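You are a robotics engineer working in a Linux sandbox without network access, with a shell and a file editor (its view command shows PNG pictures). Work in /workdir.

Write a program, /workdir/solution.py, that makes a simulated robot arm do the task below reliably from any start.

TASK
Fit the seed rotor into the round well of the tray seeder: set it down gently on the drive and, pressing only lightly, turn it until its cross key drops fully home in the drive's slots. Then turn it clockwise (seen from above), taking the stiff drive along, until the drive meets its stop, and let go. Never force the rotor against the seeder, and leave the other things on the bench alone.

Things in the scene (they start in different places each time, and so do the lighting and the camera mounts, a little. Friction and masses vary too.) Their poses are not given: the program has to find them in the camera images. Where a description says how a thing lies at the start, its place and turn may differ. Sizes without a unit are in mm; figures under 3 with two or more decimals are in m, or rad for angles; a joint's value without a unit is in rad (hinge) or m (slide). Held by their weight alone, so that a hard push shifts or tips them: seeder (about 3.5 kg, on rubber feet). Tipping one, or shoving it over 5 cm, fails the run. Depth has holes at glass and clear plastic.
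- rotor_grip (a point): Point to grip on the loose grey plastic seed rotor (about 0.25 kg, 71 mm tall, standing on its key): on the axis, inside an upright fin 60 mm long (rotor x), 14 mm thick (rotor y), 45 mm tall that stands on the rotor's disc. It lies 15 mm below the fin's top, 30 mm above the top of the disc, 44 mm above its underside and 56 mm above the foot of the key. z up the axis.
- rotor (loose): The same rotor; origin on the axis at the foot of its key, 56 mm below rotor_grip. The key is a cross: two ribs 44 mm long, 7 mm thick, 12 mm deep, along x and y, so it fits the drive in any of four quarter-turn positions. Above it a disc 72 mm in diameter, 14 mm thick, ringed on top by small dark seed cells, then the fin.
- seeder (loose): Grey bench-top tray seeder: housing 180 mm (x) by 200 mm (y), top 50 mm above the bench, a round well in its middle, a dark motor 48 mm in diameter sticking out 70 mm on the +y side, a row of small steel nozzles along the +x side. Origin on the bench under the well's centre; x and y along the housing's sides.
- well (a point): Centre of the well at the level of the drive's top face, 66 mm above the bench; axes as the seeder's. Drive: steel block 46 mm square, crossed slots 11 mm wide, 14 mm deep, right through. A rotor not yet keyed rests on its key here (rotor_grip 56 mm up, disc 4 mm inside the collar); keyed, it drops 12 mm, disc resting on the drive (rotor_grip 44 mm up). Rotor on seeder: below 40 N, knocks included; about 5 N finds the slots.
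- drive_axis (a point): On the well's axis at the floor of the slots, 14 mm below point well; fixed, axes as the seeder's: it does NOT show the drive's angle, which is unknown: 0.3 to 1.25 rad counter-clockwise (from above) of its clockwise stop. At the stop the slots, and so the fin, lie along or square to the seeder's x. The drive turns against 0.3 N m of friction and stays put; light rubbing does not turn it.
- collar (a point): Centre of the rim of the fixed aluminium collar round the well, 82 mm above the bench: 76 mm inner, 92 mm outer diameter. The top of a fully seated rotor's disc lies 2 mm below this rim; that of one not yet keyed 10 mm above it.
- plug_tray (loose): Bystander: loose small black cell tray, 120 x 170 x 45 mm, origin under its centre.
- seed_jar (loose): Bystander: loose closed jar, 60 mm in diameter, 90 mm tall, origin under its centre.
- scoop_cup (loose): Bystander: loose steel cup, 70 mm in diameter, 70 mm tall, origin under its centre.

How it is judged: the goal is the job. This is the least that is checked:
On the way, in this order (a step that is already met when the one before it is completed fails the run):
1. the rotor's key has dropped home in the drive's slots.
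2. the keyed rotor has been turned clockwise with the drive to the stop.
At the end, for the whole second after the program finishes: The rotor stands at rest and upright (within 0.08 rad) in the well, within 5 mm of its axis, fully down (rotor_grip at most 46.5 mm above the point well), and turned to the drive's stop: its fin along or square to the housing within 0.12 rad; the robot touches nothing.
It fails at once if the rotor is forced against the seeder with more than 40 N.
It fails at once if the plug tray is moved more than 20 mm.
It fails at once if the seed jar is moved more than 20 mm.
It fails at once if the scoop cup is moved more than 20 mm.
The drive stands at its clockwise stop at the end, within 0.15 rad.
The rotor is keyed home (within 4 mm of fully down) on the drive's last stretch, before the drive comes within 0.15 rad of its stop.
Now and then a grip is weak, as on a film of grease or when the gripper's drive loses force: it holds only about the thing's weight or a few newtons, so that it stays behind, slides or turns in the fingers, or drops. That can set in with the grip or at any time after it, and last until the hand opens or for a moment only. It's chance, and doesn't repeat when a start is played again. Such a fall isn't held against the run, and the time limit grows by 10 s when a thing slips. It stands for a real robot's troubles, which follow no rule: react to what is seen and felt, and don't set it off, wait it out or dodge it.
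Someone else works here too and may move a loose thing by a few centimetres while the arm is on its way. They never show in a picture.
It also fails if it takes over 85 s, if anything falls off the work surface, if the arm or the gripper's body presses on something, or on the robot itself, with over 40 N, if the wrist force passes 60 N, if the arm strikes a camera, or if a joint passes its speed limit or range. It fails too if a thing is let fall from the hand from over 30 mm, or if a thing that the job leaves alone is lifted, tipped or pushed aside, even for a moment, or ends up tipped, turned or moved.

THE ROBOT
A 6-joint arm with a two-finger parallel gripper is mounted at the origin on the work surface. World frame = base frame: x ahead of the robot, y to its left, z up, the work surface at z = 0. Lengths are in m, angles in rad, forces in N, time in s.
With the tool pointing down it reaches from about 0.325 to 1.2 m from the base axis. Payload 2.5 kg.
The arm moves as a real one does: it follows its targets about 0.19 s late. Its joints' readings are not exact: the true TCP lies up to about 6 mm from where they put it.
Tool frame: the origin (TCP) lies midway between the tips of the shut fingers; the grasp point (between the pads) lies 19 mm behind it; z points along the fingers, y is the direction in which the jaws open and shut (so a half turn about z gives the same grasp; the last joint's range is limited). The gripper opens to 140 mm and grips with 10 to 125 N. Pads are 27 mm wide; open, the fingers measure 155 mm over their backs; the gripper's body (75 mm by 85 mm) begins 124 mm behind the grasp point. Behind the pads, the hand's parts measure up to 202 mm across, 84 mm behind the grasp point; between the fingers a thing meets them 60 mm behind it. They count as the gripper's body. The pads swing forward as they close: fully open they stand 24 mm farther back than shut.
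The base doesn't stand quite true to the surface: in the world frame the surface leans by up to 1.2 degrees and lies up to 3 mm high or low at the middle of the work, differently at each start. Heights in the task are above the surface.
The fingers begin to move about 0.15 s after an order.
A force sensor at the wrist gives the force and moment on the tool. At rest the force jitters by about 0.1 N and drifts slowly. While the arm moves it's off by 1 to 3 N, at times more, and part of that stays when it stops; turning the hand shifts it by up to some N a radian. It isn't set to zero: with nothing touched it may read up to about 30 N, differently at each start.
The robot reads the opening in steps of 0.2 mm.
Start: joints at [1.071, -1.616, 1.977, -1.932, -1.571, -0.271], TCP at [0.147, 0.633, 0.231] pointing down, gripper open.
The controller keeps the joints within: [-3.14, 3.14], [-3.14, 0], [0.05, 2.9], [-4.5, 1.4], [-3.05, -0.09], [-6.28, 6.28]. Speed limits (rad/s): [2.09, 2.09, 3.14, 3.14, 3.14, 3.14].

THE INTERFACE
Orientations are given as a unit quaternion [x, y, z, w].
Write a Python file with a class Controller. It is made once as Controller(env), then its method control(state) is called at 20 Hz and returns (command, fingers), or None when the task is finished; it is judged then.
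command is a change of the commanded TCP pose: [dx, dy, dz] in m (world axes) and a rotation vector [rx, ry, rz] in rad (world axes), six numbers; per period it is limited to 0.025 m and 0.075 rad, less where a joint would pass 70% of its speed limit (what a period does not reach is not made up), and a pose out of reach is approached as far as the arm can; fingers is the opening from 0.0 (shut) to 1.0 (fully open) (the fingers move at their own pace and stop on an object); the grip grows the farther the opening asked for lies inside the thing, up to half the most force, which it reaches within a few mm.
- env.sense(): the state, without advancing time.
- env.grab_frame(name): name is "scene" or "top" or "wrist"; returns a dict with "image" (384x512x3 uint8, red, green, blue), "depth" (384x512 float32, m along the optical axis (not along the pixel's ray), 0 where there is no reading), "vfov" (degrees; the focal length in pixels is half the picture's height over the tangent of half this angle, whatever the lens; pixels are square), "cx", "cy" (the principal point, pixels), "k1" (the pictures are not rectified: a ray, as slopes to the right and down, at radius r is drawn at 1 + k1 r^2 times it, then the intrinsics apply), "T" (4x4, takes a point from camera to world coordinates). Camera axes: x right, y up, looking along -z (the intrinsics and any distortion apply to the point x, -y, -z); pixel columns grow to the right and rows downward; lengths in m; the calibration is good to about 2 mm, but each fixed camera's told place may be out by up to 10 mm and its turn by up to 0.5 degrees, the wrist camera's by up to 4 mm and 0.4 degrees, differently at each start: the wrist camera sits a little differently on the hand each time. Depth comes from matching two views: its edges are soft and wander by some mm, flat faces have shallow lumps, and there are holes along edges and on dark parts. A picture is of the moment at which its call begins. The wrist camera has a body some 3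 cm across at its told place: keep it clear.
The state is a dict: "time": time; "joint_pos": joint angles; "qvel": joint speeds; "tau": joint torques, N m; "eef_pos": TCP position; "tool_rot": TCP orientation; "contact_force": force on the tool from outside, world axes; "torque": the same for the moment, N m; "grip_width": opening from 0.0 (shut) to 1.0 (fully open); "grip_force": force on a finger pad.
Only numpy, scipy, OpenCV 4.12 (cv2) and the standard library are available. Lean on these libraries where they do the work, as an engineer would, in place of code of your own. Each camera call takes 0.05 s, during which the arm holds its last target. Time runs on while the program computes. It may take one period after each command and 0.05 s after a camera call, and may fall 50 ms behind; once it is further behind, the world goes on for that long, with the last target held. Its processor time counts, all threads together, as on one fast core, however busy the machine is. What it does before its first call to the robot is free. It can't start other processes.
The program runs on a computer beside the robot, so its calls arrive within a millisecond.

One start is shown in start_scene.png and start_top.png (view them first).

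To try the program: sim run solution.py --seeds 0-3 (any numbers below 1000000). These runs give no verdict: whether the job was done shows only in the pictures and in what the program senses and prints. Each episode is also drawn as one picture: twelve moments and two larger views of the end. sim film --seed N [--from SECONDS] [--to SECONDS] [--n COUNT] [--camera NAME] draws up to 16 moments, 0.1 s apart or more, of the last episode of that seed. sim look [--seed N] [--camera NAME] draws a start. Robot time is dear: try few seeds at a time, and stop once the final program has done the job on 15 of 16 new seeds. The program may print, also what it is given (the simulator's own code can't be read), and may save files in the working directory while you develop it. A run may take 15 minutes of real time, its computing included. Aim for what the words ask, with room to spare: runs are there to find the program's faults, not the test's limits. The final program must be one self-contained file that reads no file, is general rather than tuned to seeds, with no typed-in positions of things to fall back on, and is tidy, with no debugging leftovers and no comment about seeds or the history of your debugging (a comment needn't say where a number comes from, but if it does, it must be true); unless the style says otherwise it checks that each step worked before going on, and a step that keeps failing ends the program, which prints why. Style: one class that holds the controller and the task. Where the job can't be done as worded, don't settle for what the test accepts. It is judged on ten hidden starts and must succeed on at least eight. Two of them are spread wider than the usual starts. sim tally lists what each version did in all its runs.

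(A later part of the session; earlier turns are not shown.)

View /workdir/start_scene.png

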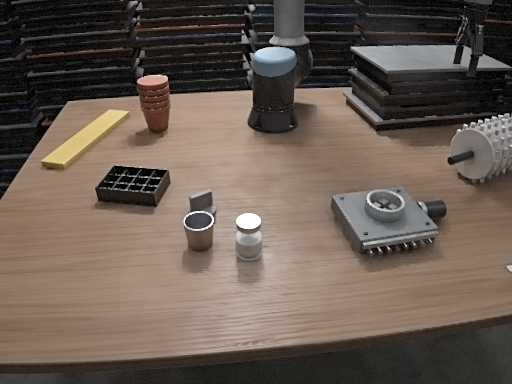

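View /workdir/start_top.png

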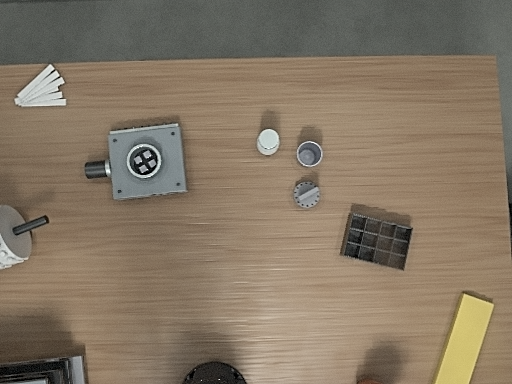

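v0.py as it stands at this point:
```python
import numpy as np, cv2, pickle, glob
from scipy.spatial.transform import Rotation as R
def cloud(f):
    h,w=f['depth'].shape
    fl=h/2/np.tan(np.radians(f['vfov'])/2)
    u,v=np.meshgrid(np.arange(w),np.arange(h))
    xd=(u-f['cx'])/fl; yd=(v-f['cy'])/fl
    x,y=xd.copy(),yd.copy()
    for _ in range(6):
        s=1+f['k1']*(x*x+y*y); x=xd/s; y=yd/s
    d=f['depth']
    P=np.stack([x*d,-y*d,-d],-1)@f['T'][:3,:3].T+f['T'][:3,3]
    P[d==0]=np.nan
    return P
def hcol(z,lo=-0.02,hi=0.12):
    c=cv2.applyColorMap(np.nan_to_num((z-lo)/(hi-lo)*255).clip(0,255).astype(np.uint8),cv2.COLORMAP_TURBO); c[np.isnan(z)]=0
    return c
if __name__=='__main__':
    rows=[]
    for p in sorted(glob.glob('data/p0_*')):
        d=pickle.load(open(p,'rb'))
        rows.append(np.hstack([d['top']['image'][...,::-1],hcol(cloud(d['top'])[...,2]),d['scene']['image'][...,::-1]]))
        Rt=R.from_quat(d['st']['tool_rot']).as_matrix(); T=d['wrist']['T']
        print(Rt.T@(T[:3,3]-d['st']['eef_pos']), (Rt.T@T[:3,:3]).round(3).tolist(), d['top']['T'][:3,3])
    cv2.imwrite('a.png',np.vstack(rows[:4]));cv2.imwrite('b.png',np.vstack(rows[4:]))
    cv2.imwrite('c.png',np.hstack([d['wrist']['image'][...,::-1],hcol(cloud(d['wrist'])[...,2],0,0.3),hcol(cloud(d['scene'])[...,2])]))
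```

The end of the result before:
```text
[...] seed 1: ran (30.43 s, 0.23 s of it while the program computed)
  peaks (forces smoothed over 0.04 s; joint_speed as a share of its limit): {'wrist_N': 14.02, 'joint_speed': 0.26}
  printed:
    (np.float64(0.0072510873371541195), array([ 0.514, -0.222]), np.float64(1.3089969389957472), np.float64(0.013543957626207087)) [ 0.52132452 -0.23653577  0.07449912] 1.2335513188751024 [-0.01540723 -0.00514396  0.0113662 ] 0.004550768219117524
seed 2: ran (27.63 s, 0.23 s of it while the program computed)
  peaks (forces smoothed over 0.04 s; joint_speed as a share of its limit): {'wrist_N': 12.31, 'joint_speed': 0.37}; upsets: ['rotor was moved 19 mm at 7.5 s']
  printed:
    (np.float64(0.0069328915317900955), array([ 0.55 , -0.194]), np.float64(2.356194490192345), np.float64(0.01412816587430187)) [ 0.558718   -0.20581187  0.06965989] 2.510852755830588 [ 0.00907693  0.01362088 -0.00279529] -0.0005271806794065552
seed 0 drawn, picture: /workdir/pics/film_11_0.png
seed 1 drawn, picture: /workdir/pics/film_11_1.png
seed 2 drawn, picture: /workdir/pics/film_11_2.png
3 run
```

```bash
cd /workdir; cat > v1.py <<'E'
import numpy as np, cv2, pickle, glob
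from v0 import *
for k,p in enumerate(sorted(glob.glob('data/p1_*'))):
    fr,log=pickle.load(open(p,'rb')); print(p,len(log))
    ims=[]
    for tag,f,st in fr[1:]:
        a=f['image'][...,::-1].copy(); cv2.putText(a,tag,(5,20),0,0.6,(0,255,255),2)
        ims.append(np.vstack([a,hcol(cloud(f)[...,2],0,0.15)]))
    ims=ims[:4]+ims[6:10]
    cv2.imwrite('w%d.png'%k,np.vstack([np.hstack(ims[:4]),np.hstack(ims[4:])]))
E
python3 v1.py
```

View /workdir/w0.png

View /workdir/w1.png

View /workdir/pics/film_11_2.png

```text
data/p1_19107.pkl 512
data/p1_22254.pkl 501
data/p1_5739.pkl 568
```

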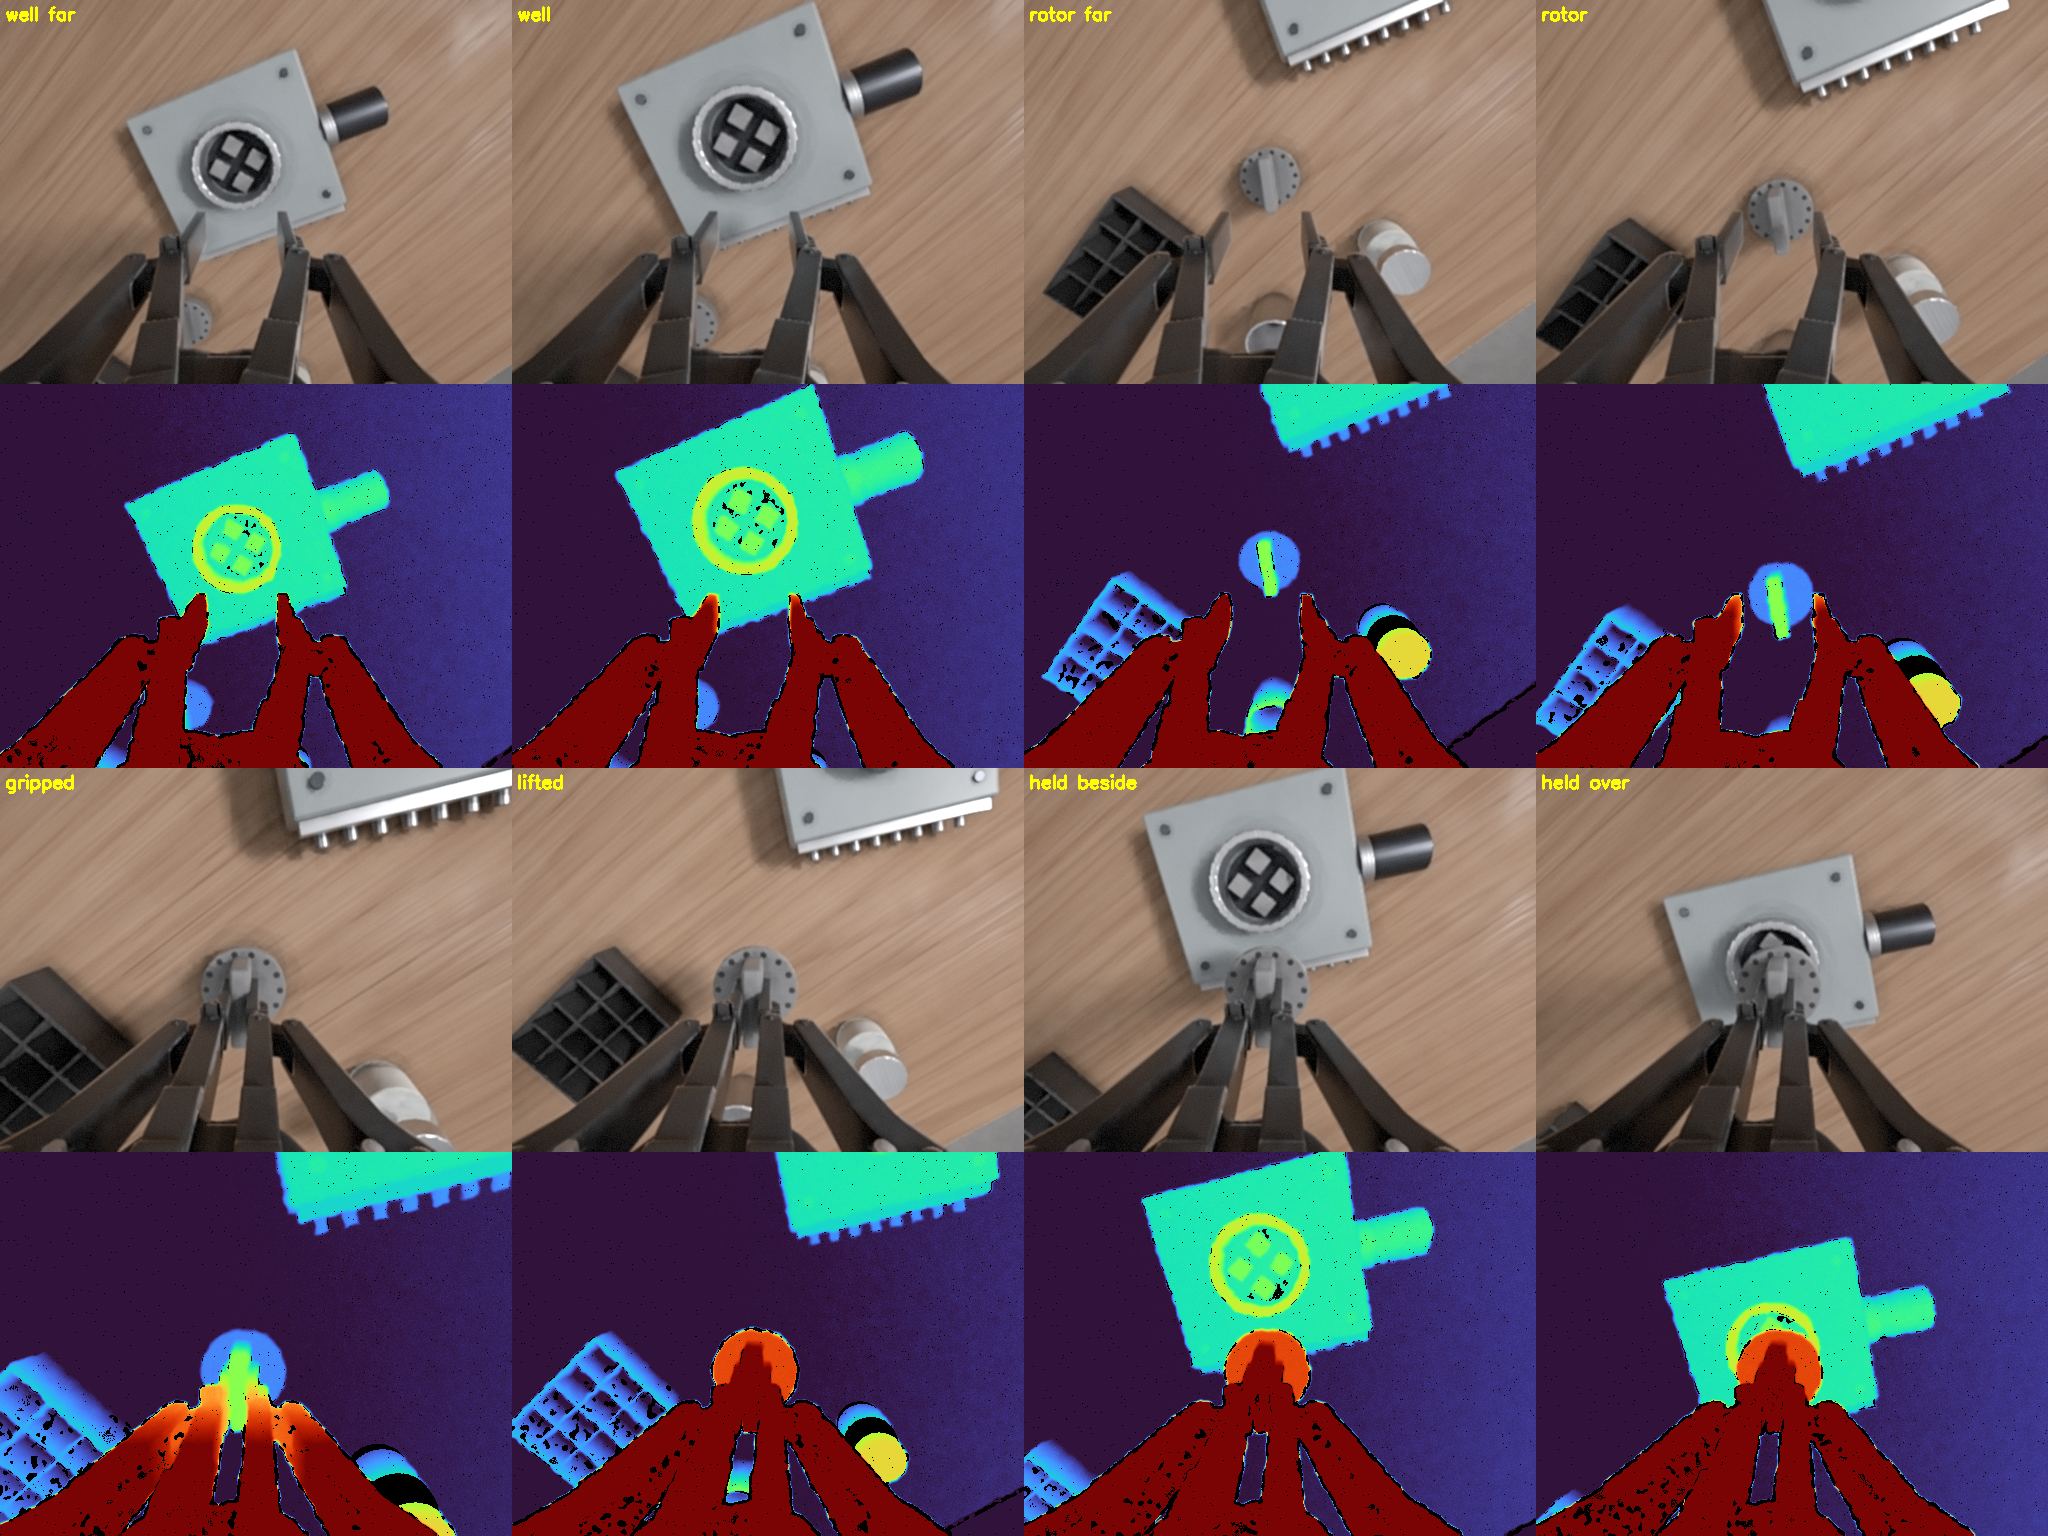

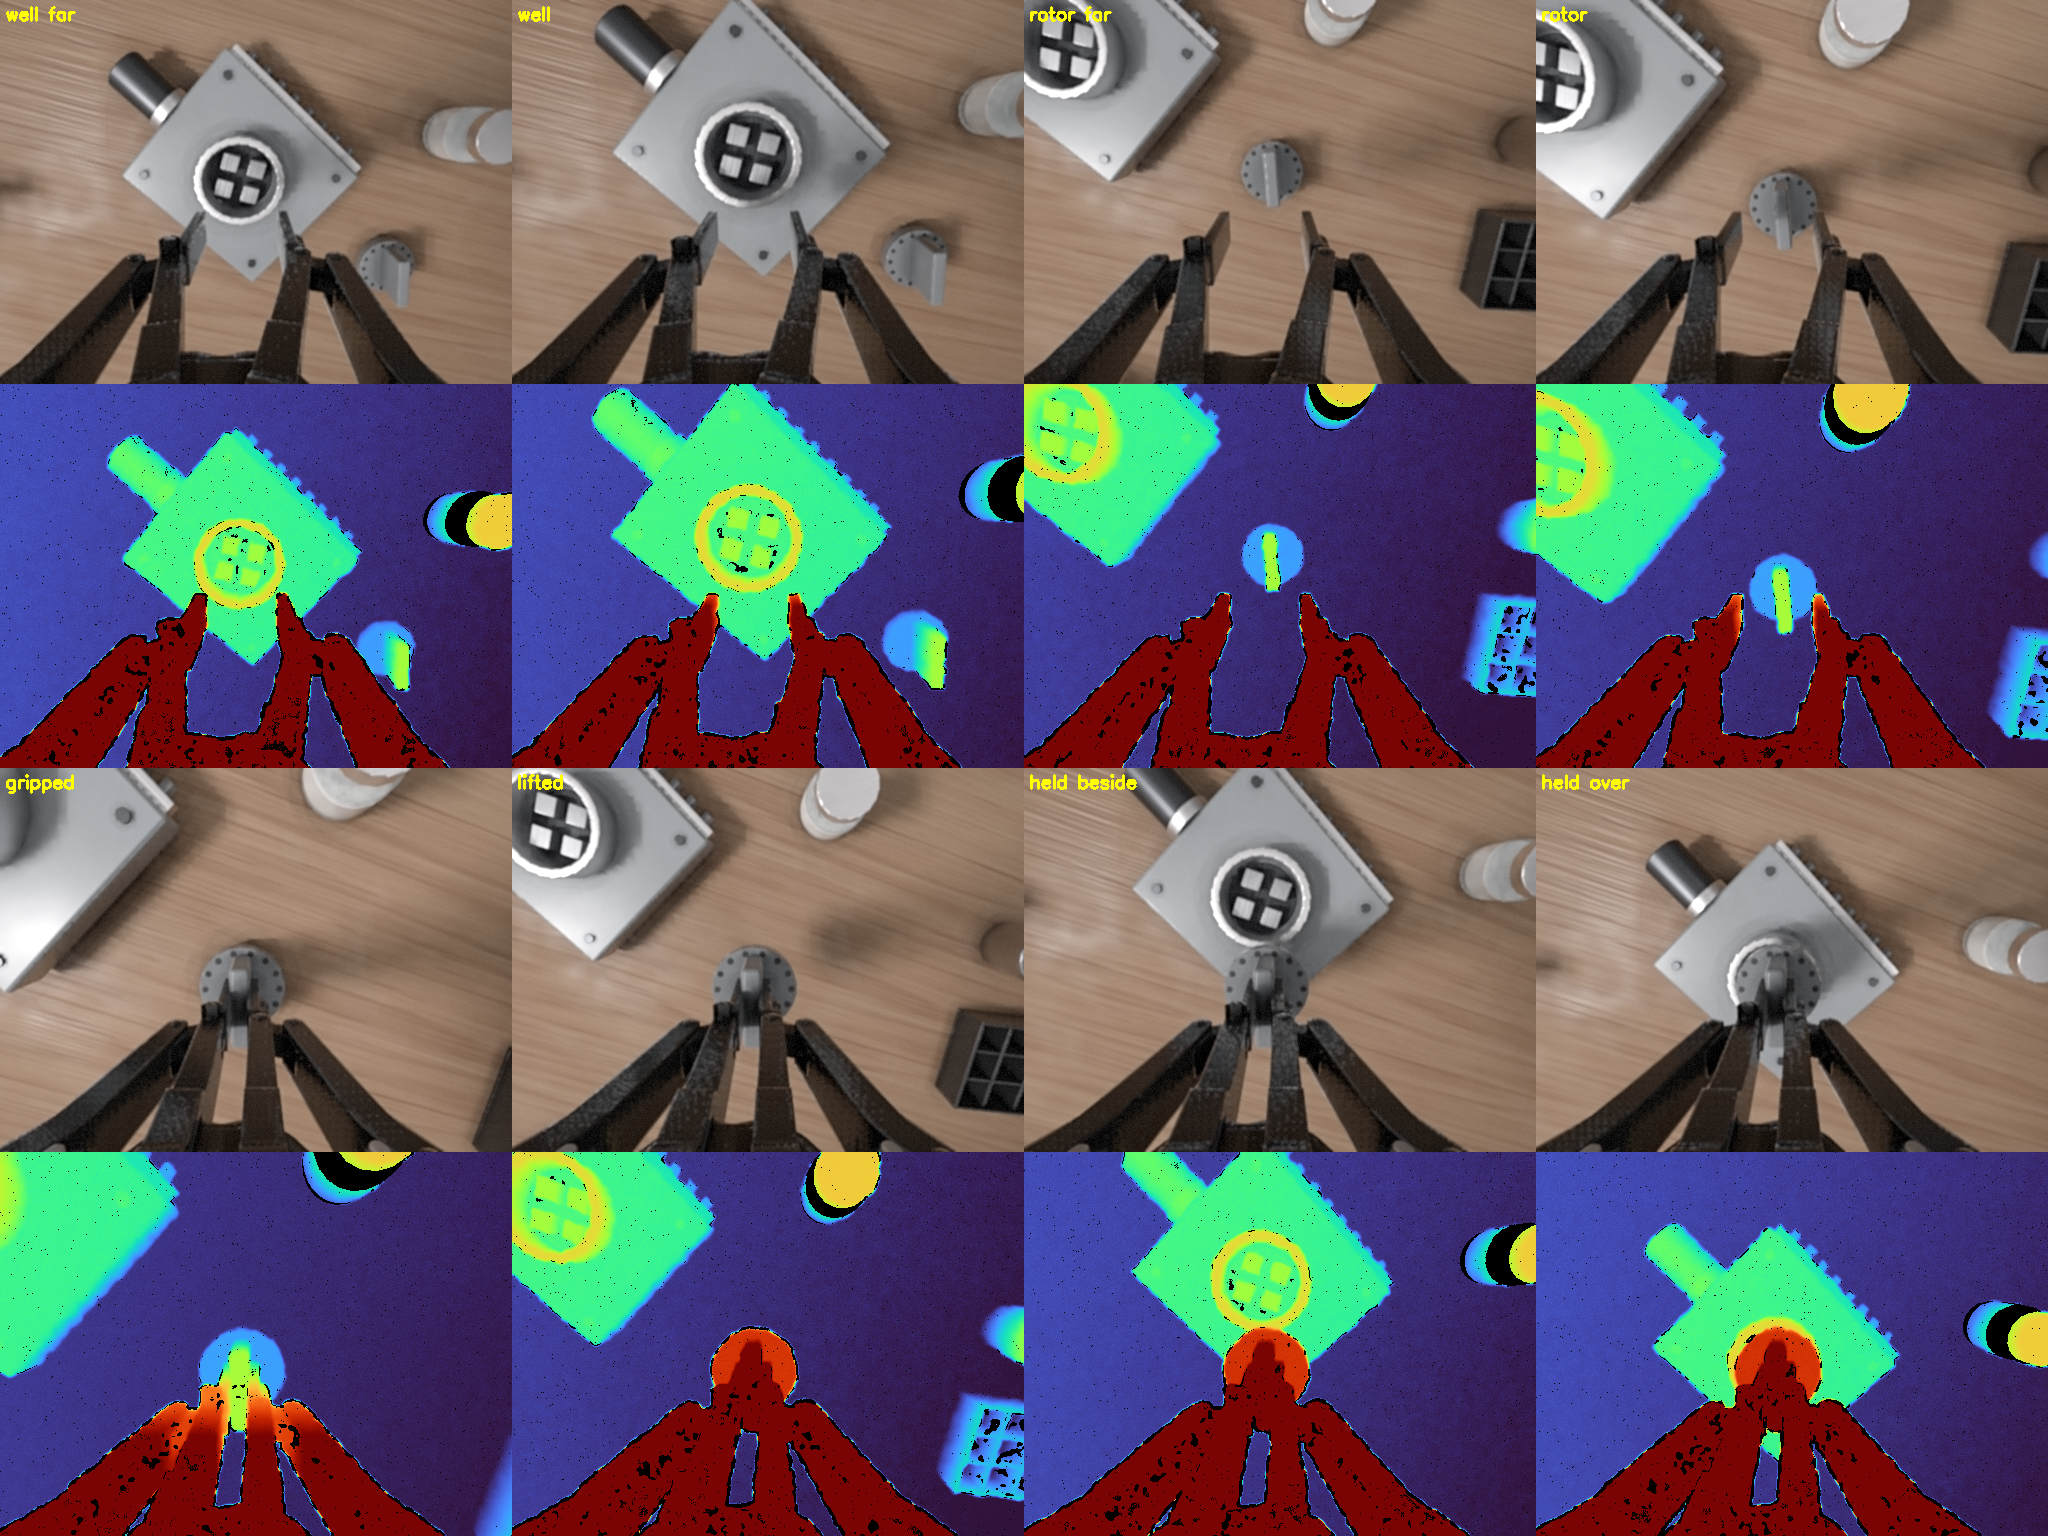

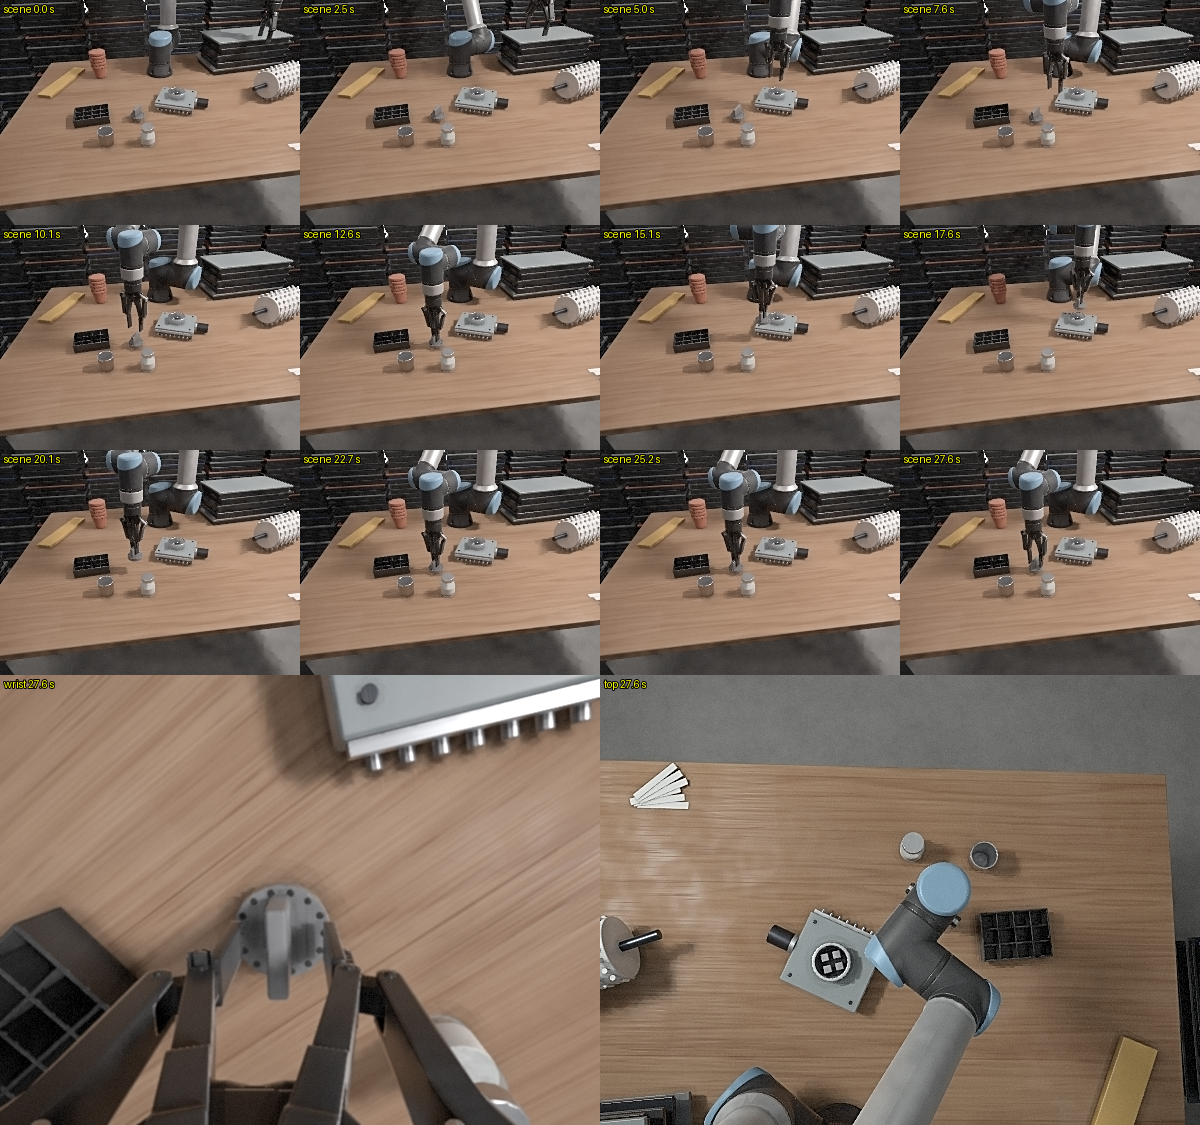

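```bash
cd /workdir; cat > v2.py <<'E'
import numpy as np, cv2, pickle, glob
from v0 import *
np.set_printoptions(precision=3,suppress=True,linewidth=200)
rows=[]
for k,p in enumerate(sorted(glob.glob('data/p1_*'))):
    fr,log=pickle.load(open(p,'rb')); print(p,len(log))
    d={t:(f,st) for t,f,st in fr}
    z=lambda a:cv2.resize(a,None,fx=4,fy=4,interpolation=cv2.INTER_CUBIC)
    f=d['held beside'][0]; g=d['rotor aligned'][0]
    rows.append(np.hstack([z(f['image'][160:280,180:300,::-1]),z(f['image'][60:180,180:300,::-1]),z(hcol(cloud(f)[...,2],0.04,0.1)[60:180,180:300]),z(g['image'][150:270,180:300,::-1])]))
    if k==0:
        for s in log[-130::2]: print('%.2f'%s['time'],s['cp']*1000,(s['eef_pos']-s['cp'])*1000,s['contact_force']-log[0]['contact_force'],s['torque']-log[0]['torque'],'%.3f %.1f'%(s['grip_width'],s['grip_force']))
        for s in log[:-130:6]: print('%.2f'%s['time'],s['cp']*1000,(s['eef_pos']-s['cp'])*1000,s['contact_force']-log[0]['contact_force'],s['torque']-log[0]['torque'],'%.3f %.1f'%(s['grip_width'],s['grip_force']))
cv2.imwrite('a.png',np.vstack(rows))
E
python3 v2.py
```

View /workdir/a.png

```text
data/p1_19107.pkl 512
19.88 [ 558.718 -205.812  126.358] [-0.106  0.118 11.627] [-0.627  0.776 -1.794] [-0.321 -0.082  0.031] 0.086 61.3
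19.98 [ 558.718 -205.812   98.44 ] [ 0.312 -0.168 33.971] [-0.117 -0.001 -0.463] [-0.328 -0.096  0.035] 0.086 61.3
20.08 [ 558.718 -205.812   67.362] [ 0.651 -0.405 48.011] [-0.4    0.259 -0.645] [-0.332 -0.1    0.031] 0.086 61.3
20.18 [ 558.718 -205.812   45.765] [ 0.687 -0.478 44.195] [ 0.441  1.298 -2.425] [-0.337 -0.116  0.036] 0.086 61.3
20.28 [ 558.718 -205.812   42.473] [ 0.156 -0.12  22.912] [ 0.195  0.362 -5.149] [-0.316 -0.1    0.023] 0.086 61.3
20.38 [ 558.718 -205.812   42.473] [-0.3    0.232  8.452] [ 0.178  0.558 -4.408] [-0.335 -0.086  0.033] 0.086 61.3
20.48 [ 558.718 -205.812   42.473] [-0.362  0.278  2.785] [ 0.113  1.037 -3.089] [-0.306 -0.1    0.029] 0.086 61.3
20.58 [ 558.718 -205.812   42.473] [-0.272  0.216  0.799] [ 0.02   0.559 -3.295] [-0.318 -0.1    0.023] 0.086 61.3
20.68 [ 558.718 -205.812   42.473] [-0.224  0.187  0.134] [ 0.121  0.72  -2.774] [-0.317 -0.096  0.035] 0.086 61.3
20.78 [ 558.718 -205.812   42.373] [-0.172  0.181  0.036] [-0.034  0.544 -2.834] [-0.304 -0.102  0.022] 0.086 61.3
20.88 [ 558.718 -205.812   42.173] [-0.16   0.161  0.124] [-0.109  0.481 -2.619] [-0.309 -0.095  0.029] 0.086 61.3
20.98 [ 558.718 -205.812   41.973] [-0.169  0.16   0.144] [ 0.049  0.481 -2.702] [-0.313 -0.092  0.033] 0.086 61.3
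21.08 [ 558.718 -205.812   41.773] [-0.149  0.154  0.193] [ 0.097  0.886 -2.695] [-0.326 -0.096  0.035] 0.086 61.3
21.18 [ 558.718 -205.812   41.573] [-0.16   0.146  0.187] [-0.191  0.757 -2.611] [-0.314 -0.096  0.042] 0.086 61.3
21.28 [ 558.718 -205.812   41.373] [-0.176  0.138  0.177] [-0.172  0.813 -2.707] [-0.319 -0.088  0.019] 0.086 61.3
21.38 [ 558.718 -205.812   41.173] [-0.16   0.145  0.183] [ 0.019  0.779 -2.802] [-0.313 -0.095  0.037] 0.086 61.3
21.48 [ 558.718 -205.812   40.973] [-0.158  0.127  0.197] [-0.067  0.697 -2.612] [-0.317 -0.09   0.035] 0.086 61.3
21.58 [ 558.718 -205.812   40.773] [-0.172  0.173  0.178] [-0.148  0.596 -2.712] [-0.322 -0.1    0.036] 0.086 61.3
21.68 [ 558.718 -205.812   40.573] [-0.17   0.156  0.177] [-0.104  0.584 -2.404] [-0.314 -0.11   0.03 ] 0.086 61.3
21.78 [ 558.718 -205.812   40.373] [-0.174  0.153  0.18 ] [-0.062  0.524 -2.518] [-0.321 -0.09   0.024] 0.086 61.3
21.88 [ 558.718 -205.812   40.173] [-0.179  0.173  0.165] [ 0.078  0.149 -2.402] [-0.317 -0.091  0.035] 0.086 61.3
21.98 [ 558.718 -205.812   39.973] [-0.165  0.137  0.199] [ 0.165  0.203 -2.591] [-0.326 -0.108  0.032] 0.086 61.3
22.08 [ 558.718 -205.812   39.773] [-0.183  0.166  0.168] [ 0.285  0.253 -2.627] [-0.318 -0.097  0.022] 0.086 61.3
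22.18 [ 558.718 -205.812   39.573] [-0.158  0.166  0.195] [ 0.015  0.525 -2.433] [-0.315 -0.101  0.037] 0.086 61.3
22.28 [ 558.718 -205.812   39.373] [-0.174  0.167  0.183] [ 0.102  0.481 -2.337] [-0.314 -0.098  0.04 ] 0.086 61.3
22.38 [ 558.718 -205.812   39.173] [-0.187  0.166  0.16 ] [ 0.404  0.369 -2.323] [-0.321 -0.103  0.034] 0.086 61.3
22.48 [ 558.718 -205.812   38.973] [-0.16   0.151  0.186] [ 0.1    0.201 -2.639] [-0.307 -0.086  0.028] 0.086 61.3
22.58 [ 558.718 -205.812   38.773] [-0.153  0.15   0.187] [ 0.116  0.029 -2.604] [-0.319 -0.09   0.024] 0.086 61.3
22.68 [ 558.718 -205.812   38.573] [-0.132  0.108  0.242] [-0.829  0.65   0.551] [-0.119  0.165  0.046] 0.086 61.5
22.78 [ 558.718 -205.812   38.373] [0.007 0.019 0.401] [-1.662  0.779  3.472] [0.022 0.398 0.055] 0.086 61.9
22.88 [ 558.718 -205.812   38.173] [ 0.132 -0.064  0.569] [-1.724  1.044  5.882] [0.123 0.511 0.057] 0.086 62.1
22.98 [ 558.718 -205.812   38.073] [ 0.263 -0.155  0.595] [-2.325  1.597  8.862] [0.282 0.688 0.059] 0.086 62.4
23.08 [ 558.718 -205.812   38.073] [ 0.379 -0.247  0.604] [-2.698  1.898 10.808] [0.419 0.853 0.043] 0.086 62.6
23.18 [ 558.718 -205.812   38.073] [ 0.401 -0.254  0.566] [-2.874  1.985 11.64 ] [0.461 0.911 0.055] 0.086 62.7
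23.28 [ 558.718 -205.812   38.073] [ 0.43  -0.285  0.588] [-3.172  2.001 12.055] [0.498 0.956 0.043] 0.086 62.7
23.38 [ 558.718 -205.812   38.073] [ 0.424 -0.292  0.566] [-3.136  2.099 12.057] [0.507 0.97  0.046] 0.086 62.8
23.48 [ 558.718 -205.812   38.073] [ 0.429 -0.282  0.582] [-3.223  2.052 12.109] [0.498 0.992 0.048] 0.086 62.8
23.58 [ 558.718 -205.812   38.073] [ 0.419 -0.282  0.569] [-3.163  1.96  12.083] [0.515 0.986 0.037] 0.086 62.8
23.68 [ 558.718 -205.812   38.073] [ 0.424 -0.279  0.555] [-3.165  2.1   12.195] [0.505 1.002 0.059] 0.086 62.8
23.78 [ 558.718 -205.812   38.073] [ 0.421 -0.286  0.568] [-3.233  2.047 12.213] [0.52  1.    0.057] 0.086 62.8
23.88 [ 558.718 -205.812   38.073] [ 0.444 -0.282  0.584] [-3.16   2.051 12.216] [0.513 0.992 0.045] 0.086 62.8
23.98 [ 558.718 -205.812   38.073] [ 0.44  -0.289  0.587] [-3.342  2.014 12.152] [0.528 0.997 0.056] 0.086 62.8
24.08 [ 558.718 -205.812   38.073] [ 0.438 -0.288  0.578] [-3.192  2.098 12.278] [0.509 0.995 0.052] 0.086 62.8
24.18 [ 558.718 -205.812   38.173] [ 0.417 -0.271  0.466] [-3.157  2.184 12.244] [0.509 0.994 0.05 ] 0.086 62.8
24.28 [ 558.718 -205.812   38.373] [ 0.412 -0.283  0.295] [-2.571  1.549 10.15 ] [0.34  0.744 0.052] 0.086 62.6
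24.38 [ 558.718 -205.812   38.573] [ 0.37  -0.244  0.145] [-1.209  0.761  6.555] [-0.015  0.245  0.044] 0.086 62.3
24.48 [ 558.718 -205.812   38.773] [ 0.287 -0.18  -0.03 ] [0.283 0.032 2.631] [-0.358 -0.318  0.028] 0.086 61.8
24.58 [ 558.718 -205.812   38.973] [ 0.172 -0.106 -0.208] [ 0.572 -0.241  0.371] [-0.414 -0.372  0.022] 0.086 61.5
24.68 [ 558.718 -205.812   39.173] [ 0.034  0.01  -0.338] [ 0.249  0.05  -1.173] [-0.353 -0.221  0.03 ] 0.086 61.4
24.78 [ 558.718 -205.812   39.373] [-0.099  0.103 -0.468] [-0.129  0.255 -2.234] [-0.319 -0.091  0.026] 0.086 61.3
24.88 [ 558.718 -205.812   39.573] [-0.176  0.135 -0.551] [-0.108  0.309 -2.177] [-0.308 -0.103  0.018] 0.086 61.3
24.98 [ 558.718 -205.812   39.773] [-0.181  0.146 -0.552] [-0.046  0.152 -2.21 ] [-0.312 -0.108  0.022] 0.086 61.3
25.08 [ 558.718 -205.812   39.973] [-0.164  0.145 -0.561] [ 0.034  0.221 -2.495] [-0.316 -0.091  0.032] 0.086 61.3
25.18 [ 558.718 -205.812   40.073] [-0.17   0.155 -0.452] [ 0.155  0.374 -2.547] [-0.308 -0.088  0.033] 0.086 61.3
25.28 [ 558.718 -205.812   40.073] [-0.155  0.146 -0.273] [-0.037  0.295 -2.589] [-0.317 -0.084  0.049] 0.086 61.3
25.38 [ 558.718 -205.812   40.073] [ 0.005  0.041 -0.071] [-0.098  0.13   0.038] [-0.327 -0.101  0.036] 0.245 0.0
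25.48 [ 558.718 -205.812   40.073] [ 0.005  0.021 -0.016] [-0.213  0.293 -0.003] [-0.328 -0.08   0.032] 0.397 0.0
25.58 [ 558.718 -205.812   40.073] [ 0.026 -0.02   0.035] [-0.125  0.312  0.092] [-0.328 -0.095  0.036] 0.400 0.0
25.68 [ 558.718 -205.812   40.073] [-0.003  0.035 -0.005] [-0.184  0.31  -0.049] [-0.334 -0.092  0.033] 0.400 0.0
25.78 [ 558.718 -205.812   40.073] [0.027 0.005 0.015] [-0.116  0.405  0.049] [-0.335 -0.08   0.038] 0.400 0.0
25.88 [ 558.718 -205.812   40.073] [ 0.006 -0.003  0.012] [-0.066  0.307 -0.028] [-0.325 -0.098  0.022] 0.400 0.0
25.98 [ 558.718 -205.812   40.073] [-0.     0.032 -0.003] [-0.176  0.289  0.022] [-0.324 -0.09   0.034] 0.400 0.0
26.08 [ 558.718 -205.812   40.073] [ 0.022 -0.001  0.024] [-0.166  0.154  0.093] [-0.337 -0.08   0.03 ] 0.400 0.0
26.18 [ 558.718 -205.812   40.073] [ 0.016 -0.001  0.013] [-0.207  0.26   0.05 ] [-0.318 -0.094  0.032] 0.400 0.0
26.28 [ 558.718 -205.812   40.073] [0.025 0.009 0.025] [-0.134  0.334 -0.008] [-0.333 -0.092  0.027] 0.400 0.0
0.00 [147.416 633.066 231.197] [0. 0. 0.] [0. 0. 0.] [0. 0. 0.] 1.000 0.0
0.58 [147.416 633.066 305.271] [ -0.051  -0.18  -50.518] [ 0.846  0.017 -1.49 ] [ 0.001  0.014 -0.008] 1.000 0.0
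0.88 [149.128 629.703 331.03 ] [-1.176  3.83  -8.848] [ 0.615 -0.177  1.978] [ 0.04   0.024 -0.006] 1.000 0.0
1.18 [161.916 604.579 329.783] [-8.327 16.636  0.474] [-0.902 -0.227 -0.265] [ 0.052  0.029 -0.002] 1.000 0.0
1.48 [185.176 558.882 327.514] [-14.378  28.785   1.533] [ 0.49   0.031 -1.221] [ 0.026  0.036 -0.003] 1.000 0.0
1.78 [216.492 497.358 324.459] [-18.818  38.138   2.149] [-0.025  0.531 -0.763] [-0.004  0.032 -0.006] 1.000 0.0
2.08 [253.447 424.756 320.854] [-21.801  44.595   2.517] [ 0.386  0.338 -0.142] [-0.06   0.003 -0.002] 1.000 0.0
2.38 [293.624 345.823 316.934] [-23.359  48.239   2.73 ] [-1.26  -0.186 -0.056] [-0.098  0.013  0.002] 1.000 0.0
2.68 [334.606 265.308 312.936] [-23.641  49.092   2.67 ] [-0.852 -0.029 -0.321] [-0.154  0.004 -0.006] 1.000 0.0
2.98 [373.978 187.959 309.095] [-22.636  47.115   2.423] [ 0.33   0.072 -0.008] [-0.207  0.005  0.009] 1.000 0.0
3.28 [409.321 118.522 305.648] [-20.279  42.19    2.127] [ 0.501 -0.035 -1.062] [-0.263 -0.025  0.019] 1.000 0.0
3.58 [438.221  61.746 302.828] [-16.522  34.154   1.738] [0.729 0.029 0.67 ] [-0.286 -0.066  0.01 ] 1.000 0.0
3.88 [458.259  22.379 300.874] [-11.283  23.108   1.189] [-0.145  0.805  0.553] [-0.322 -0.067  0.014] 1.000 0.0
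4.18 [467.019   5.168 300.019] [-4.506  9.145  0.465] [-1.135  0.275  0.403] [-0.35  -0.086  0.035] 1.000 0.0
4.48 [467.213   4.787 259.184] [ 0.081  0.445 32.228] [-0.483  0.799  1.613] [-0.303 -0.067  0.014] 0.840 0.0
4.78 [467.213   4.787 176.531] [ 0.93  -0.326 47.415] [ 0.304  0.682 -0.145] [-0.278 -0.067  0.029] 0.400 0.0
5.08 [467.213   4.787 160.   ] [-0.042  0.006  6.518] [ 0.337  0.4   -1.792] [-0.305 -0.067  0.018] 0.400 0.0
5.38 [467.213   4.787 160.   ] [-0.001  0.024  0.285] [-0.345  0.505 -0.032] [-0.288 -0.062  0.022] 0.400 0.0
5.73 [479.58  -7.58 136.68] [-9.154  9.373 17.959] [0.036 0.169 1.021] [-0.24  -0.003  0.03 ] 0.400 0.0
6.03 [488.426 -16.426 120.   ] [-3.3    3.336  6.16 ] [-0.069  0.443 -0.265] [-0.349 -0.109  0.029] 0.400 0.0
6.33 [488.426 -16.426 120.   ] [-0.181  0.17   0.25 ] [ 0.522  0.061 -0.242] [-0.293 -0.057  0.002] 0.400 0.0
6.68 [488.426 -16.426 132.51 ] [ -0.117   0.054 -10.667] [ 0.02   0.405 -1.253] [-0.293 -0.051  0.02 ] 0.400 0.0
6.98 [488.972 -17.736 150.   ] [-0.389  1.258 -7.307] [0.362 0.091 0.945] [-0.282 -0.069  0.026] 0.400 0.0
7.28 [509.89  -67.964 150.   ] [-13.984  34.159  -0.255] [-0.615  0.944  1.152] [-0.134  0.002  0.017] 0.400 0.0
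7.58 [ 544.324 -150.647  150.   ] [-20.148  50.443   0.304] [0.581 0.041 1.18 ] [-0.262 -0.056  0.02 ] 0.400 0.0
7.88 [ 569.104 -210.147  150.   ] [-13.052  33.029   0.348] [-0.409 -1.455  0.451] [-0.405 -0.112  0.041] 0.400 0.0
8.18 [ 571.213 -215.213  150.   ] [-1.123  2.888  0.039] [ 0.122 -0.391  0.155] [-0.373 -0.084  0.021] 0.400 0.0
8.48 [ 571.213 -215.213  150.   ] [-0.039  0.144  0.006] [ 0.3    0.343 -0.109] [-0.296 -0.06   0.007] 0.400 0.0
8.83 [ 555.5  -199.5   120.37] [ 10.845 -10.774  20.121] [-0.036 -0.419  1.065] [-0.346 -0.103  0.028] 0.400 0.0
9.13 [ 550. -194.  110.] [ 1.932 -1.904  3.641] [-0.354 -0.015 -1.122] [-0.253 -0.008  0.019] 0.400 0.0
9.43 [ 550. -194.  110.] [ 0.09  -0.067  0.162] [0.097 0.556 0.124] [-0.294 -0.055  0.019] 0.400 0.0
9.78 [ 555.083 -200.886  104.17 ] [-3.805  5.223  4.526] [-0.587  0.398  0.146] [-0.262 -0.032  0.024] 0.400 0.0
10.08 [ 558.718 -205.812  100.   ] [-1.343  1.852  1.57 ] [ 0.102  0.208 -0.382] [-0.363 -0.108  0.027] 0.400 0.0
10.38 [ 558.718 -205.812  100.   ] [-0.057  0.076  0.062] [-0.081  0.621 -0.059] [-0.327 -0.081  0.034] 0.400 0.0
10.73 [ 558.718 -205.812   92.235] [ 0.104 -0.058  6.759] [0.027 0.581 0.169] [-0.327 -0.09   0.032] 0.400 0.0
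11.03 [ 558.718 -205.812   64.13 ] [ 0.169 -0.089 17.401] [-0.222  0.466  0.332] [-0.327 -0.087  0.036] 0.400 0.0
11.33 [ 558.718 -205.812   40.583] [ 0.036 -0.008 12.933] [-0.786 -0.032 -0.708] [-0.318 -0.091  0.028] 0.400 0.0
11.63 [ 558.718 -205.812   38.473] [-0.083  0.09   1.092] [-0.126  0.837 -0.511] [-0.333 -0.081  0.035] 0.400 0.0
11.93 [ 558.718 -205.812   38.473] [0.011 0.007 0.062] [0.337 0.486 0.209] [-0.325 -0.088  0.032] 0.400 0.0
12.28 [ 558.718 -205.812   38.473] [ 0.017 -0.014  0.013] [0.288 0.397 0.145] [-0.32  -0.089  0.031] 0.150 0.0
12.58 [ 558.718 -205.812   38.473] [ 0.295 -0.217  0.284] [ 0.734 -0.254  2.664] [-0.469 -0.326  0.017] 0.086 61.8
12.88 [ 558.718 -205.812   38.473] [ 0.28  -0.19   0.267] [ 0.753 -0.206  2.682] [-0.472 -0.321  0.027] 0.086 61.8
13.18 [ 558.718 -205.812   38.473] [ 0.284 -0.188  0.262] [ 0.672 -0.196  2.623] [-0.464 -0.323  0.017] 0.086 61.8
13.53 [ 558.718 -205.812  103.273] [ -0.444   0.327 -45.127] [-0.075  1.246 -4.367] [-0.307 -0.088  0.027] 0.086 61.3
13.83 [ 558.718 -205.812  138.473] [  0.677  -0.451 -13.379] [ 0.059 -0.139 -0.573] [-0.318 -0.102  0.042] 0.086 61.3
14.13 [ 558.718 -205.812  138.473] [-0.069  0.085 -0.749] [ 0.15   0.737 -2.48 ] [-0.316 -0.093  0.032] 0.086 61.3
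14.48 [ 553.219 -184.708  138.473] [  4.617 -18.047  -0.216] [ 0.193 -1.102 -2.354] [-0.546 -0.149  0.031] 0.086 61.3
14.78 [ 532.765 -106.214  138.473] [ 12.969 -48.355  -0.067] [-0.577 -0.174 -1.987] [-0.437 -0.131  0.033] 0.086 61.3
15.08 [513.827 -33.535 138.473] [ 11.224 -40.564  -0.04 ] [-0.883  1.301 -2.142] [-0.195 -0.086  0.024] 0.086 61.3
15.38 [510.607 -21.179 138.473] [ 1.379 -5.152 -0.139] [-0.341  1.729 -2.105] [-0.134 -0.033  0.037] 0.086 61.3
15.68 [510.607 -21.179 138.473] [-0.117 -0.127 -0.193] [-0.053  0.773 -2.362] [-0.301 -0.097  0.043] 0.086 61.3
16.03 [472.942   6.326 138.473] [ 28.572 -20.901  -0.104] [ 1.523 -1.213 -2.276] [-0.51  -0.362  0.041] 0.086 61.3
16.33 [446.     26.    138.473] [ 9.809 -6.989  0.004] [-0.948  1.786 -2.183] [-0.114  0.176  0.039] 0.086 61.3
16.63 [446.     26.    138.473] [ 0.269 -0.226 -0.172] [-0.426  0.851 -2.537] [-0.302 -0.074  0.038] 0.086 61.3
16.98 [419.353  35.699 138.473] [22.406 -8.191 -0.108] [ 1.748 -0.24  -3.494] [-0.427 -0.355  0.031] 0.086 61.3
17.28 [382.101  49.257 138.473] [15.318 -5.531  0.153] [-1.094  1.383 -2.047] [-0.225  0.145  0.042] 0.086 61.3
17.58 [382.101  49.257 138.473] [ 0.598 -0.187 -0.151] [ 0.071  0.419 -2.634] [-0.313 -0.055  0.037] 0.086 61.3
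17.88 [386.743  42.553 138.473] [-4.454  6.266 -0.218] [-0.368  1.021 -2.762] [-0.21  -0.027  0.028] 0.086 61.3
18.18 [418.117  -2.757 138.473] [-20.418  29.71   -0.124] [ 0.331  0.721 -2.44 ] [-0.185 -0.004  0.033] 0.086 61.3
18.48 [466.138 -72.108 138.473] [-29.307  43.401   0.214] [ 0.57   1.776 -3.309] [-0.25  -0.064  0.039] 0.086 61.3
18.78 [ 515.44  -143.31   138.473] [-29.168  43.32    0.459] [ 1.213  1.53  -2.035] [-0.347 -0.116  0.04 ] 0.086 61.3
19.08 [ 550.655 -194.168  138.473] [-19.917  29.386   0.266] [ 0.118 -0.484 -3.523] [-0.429 -0.176  0.046] 0.086 61.3
19.38 [ 558.718 -205.812  138.473] [-3.563  5.166 -0.058] [ 0.852 -0.192 -3.323] [-0.462 -0.178  0.033] 0.086 61.3
19.68 [ 558.718 -205.812  138.473] [-0.307  0.349 -0.206] [-0.381  0.512 -2.647] [-0.33  -0.105  0.036] 0.086 61.3
data/p1_22254.pkl 501
data/p1_5739.pkl 568
```

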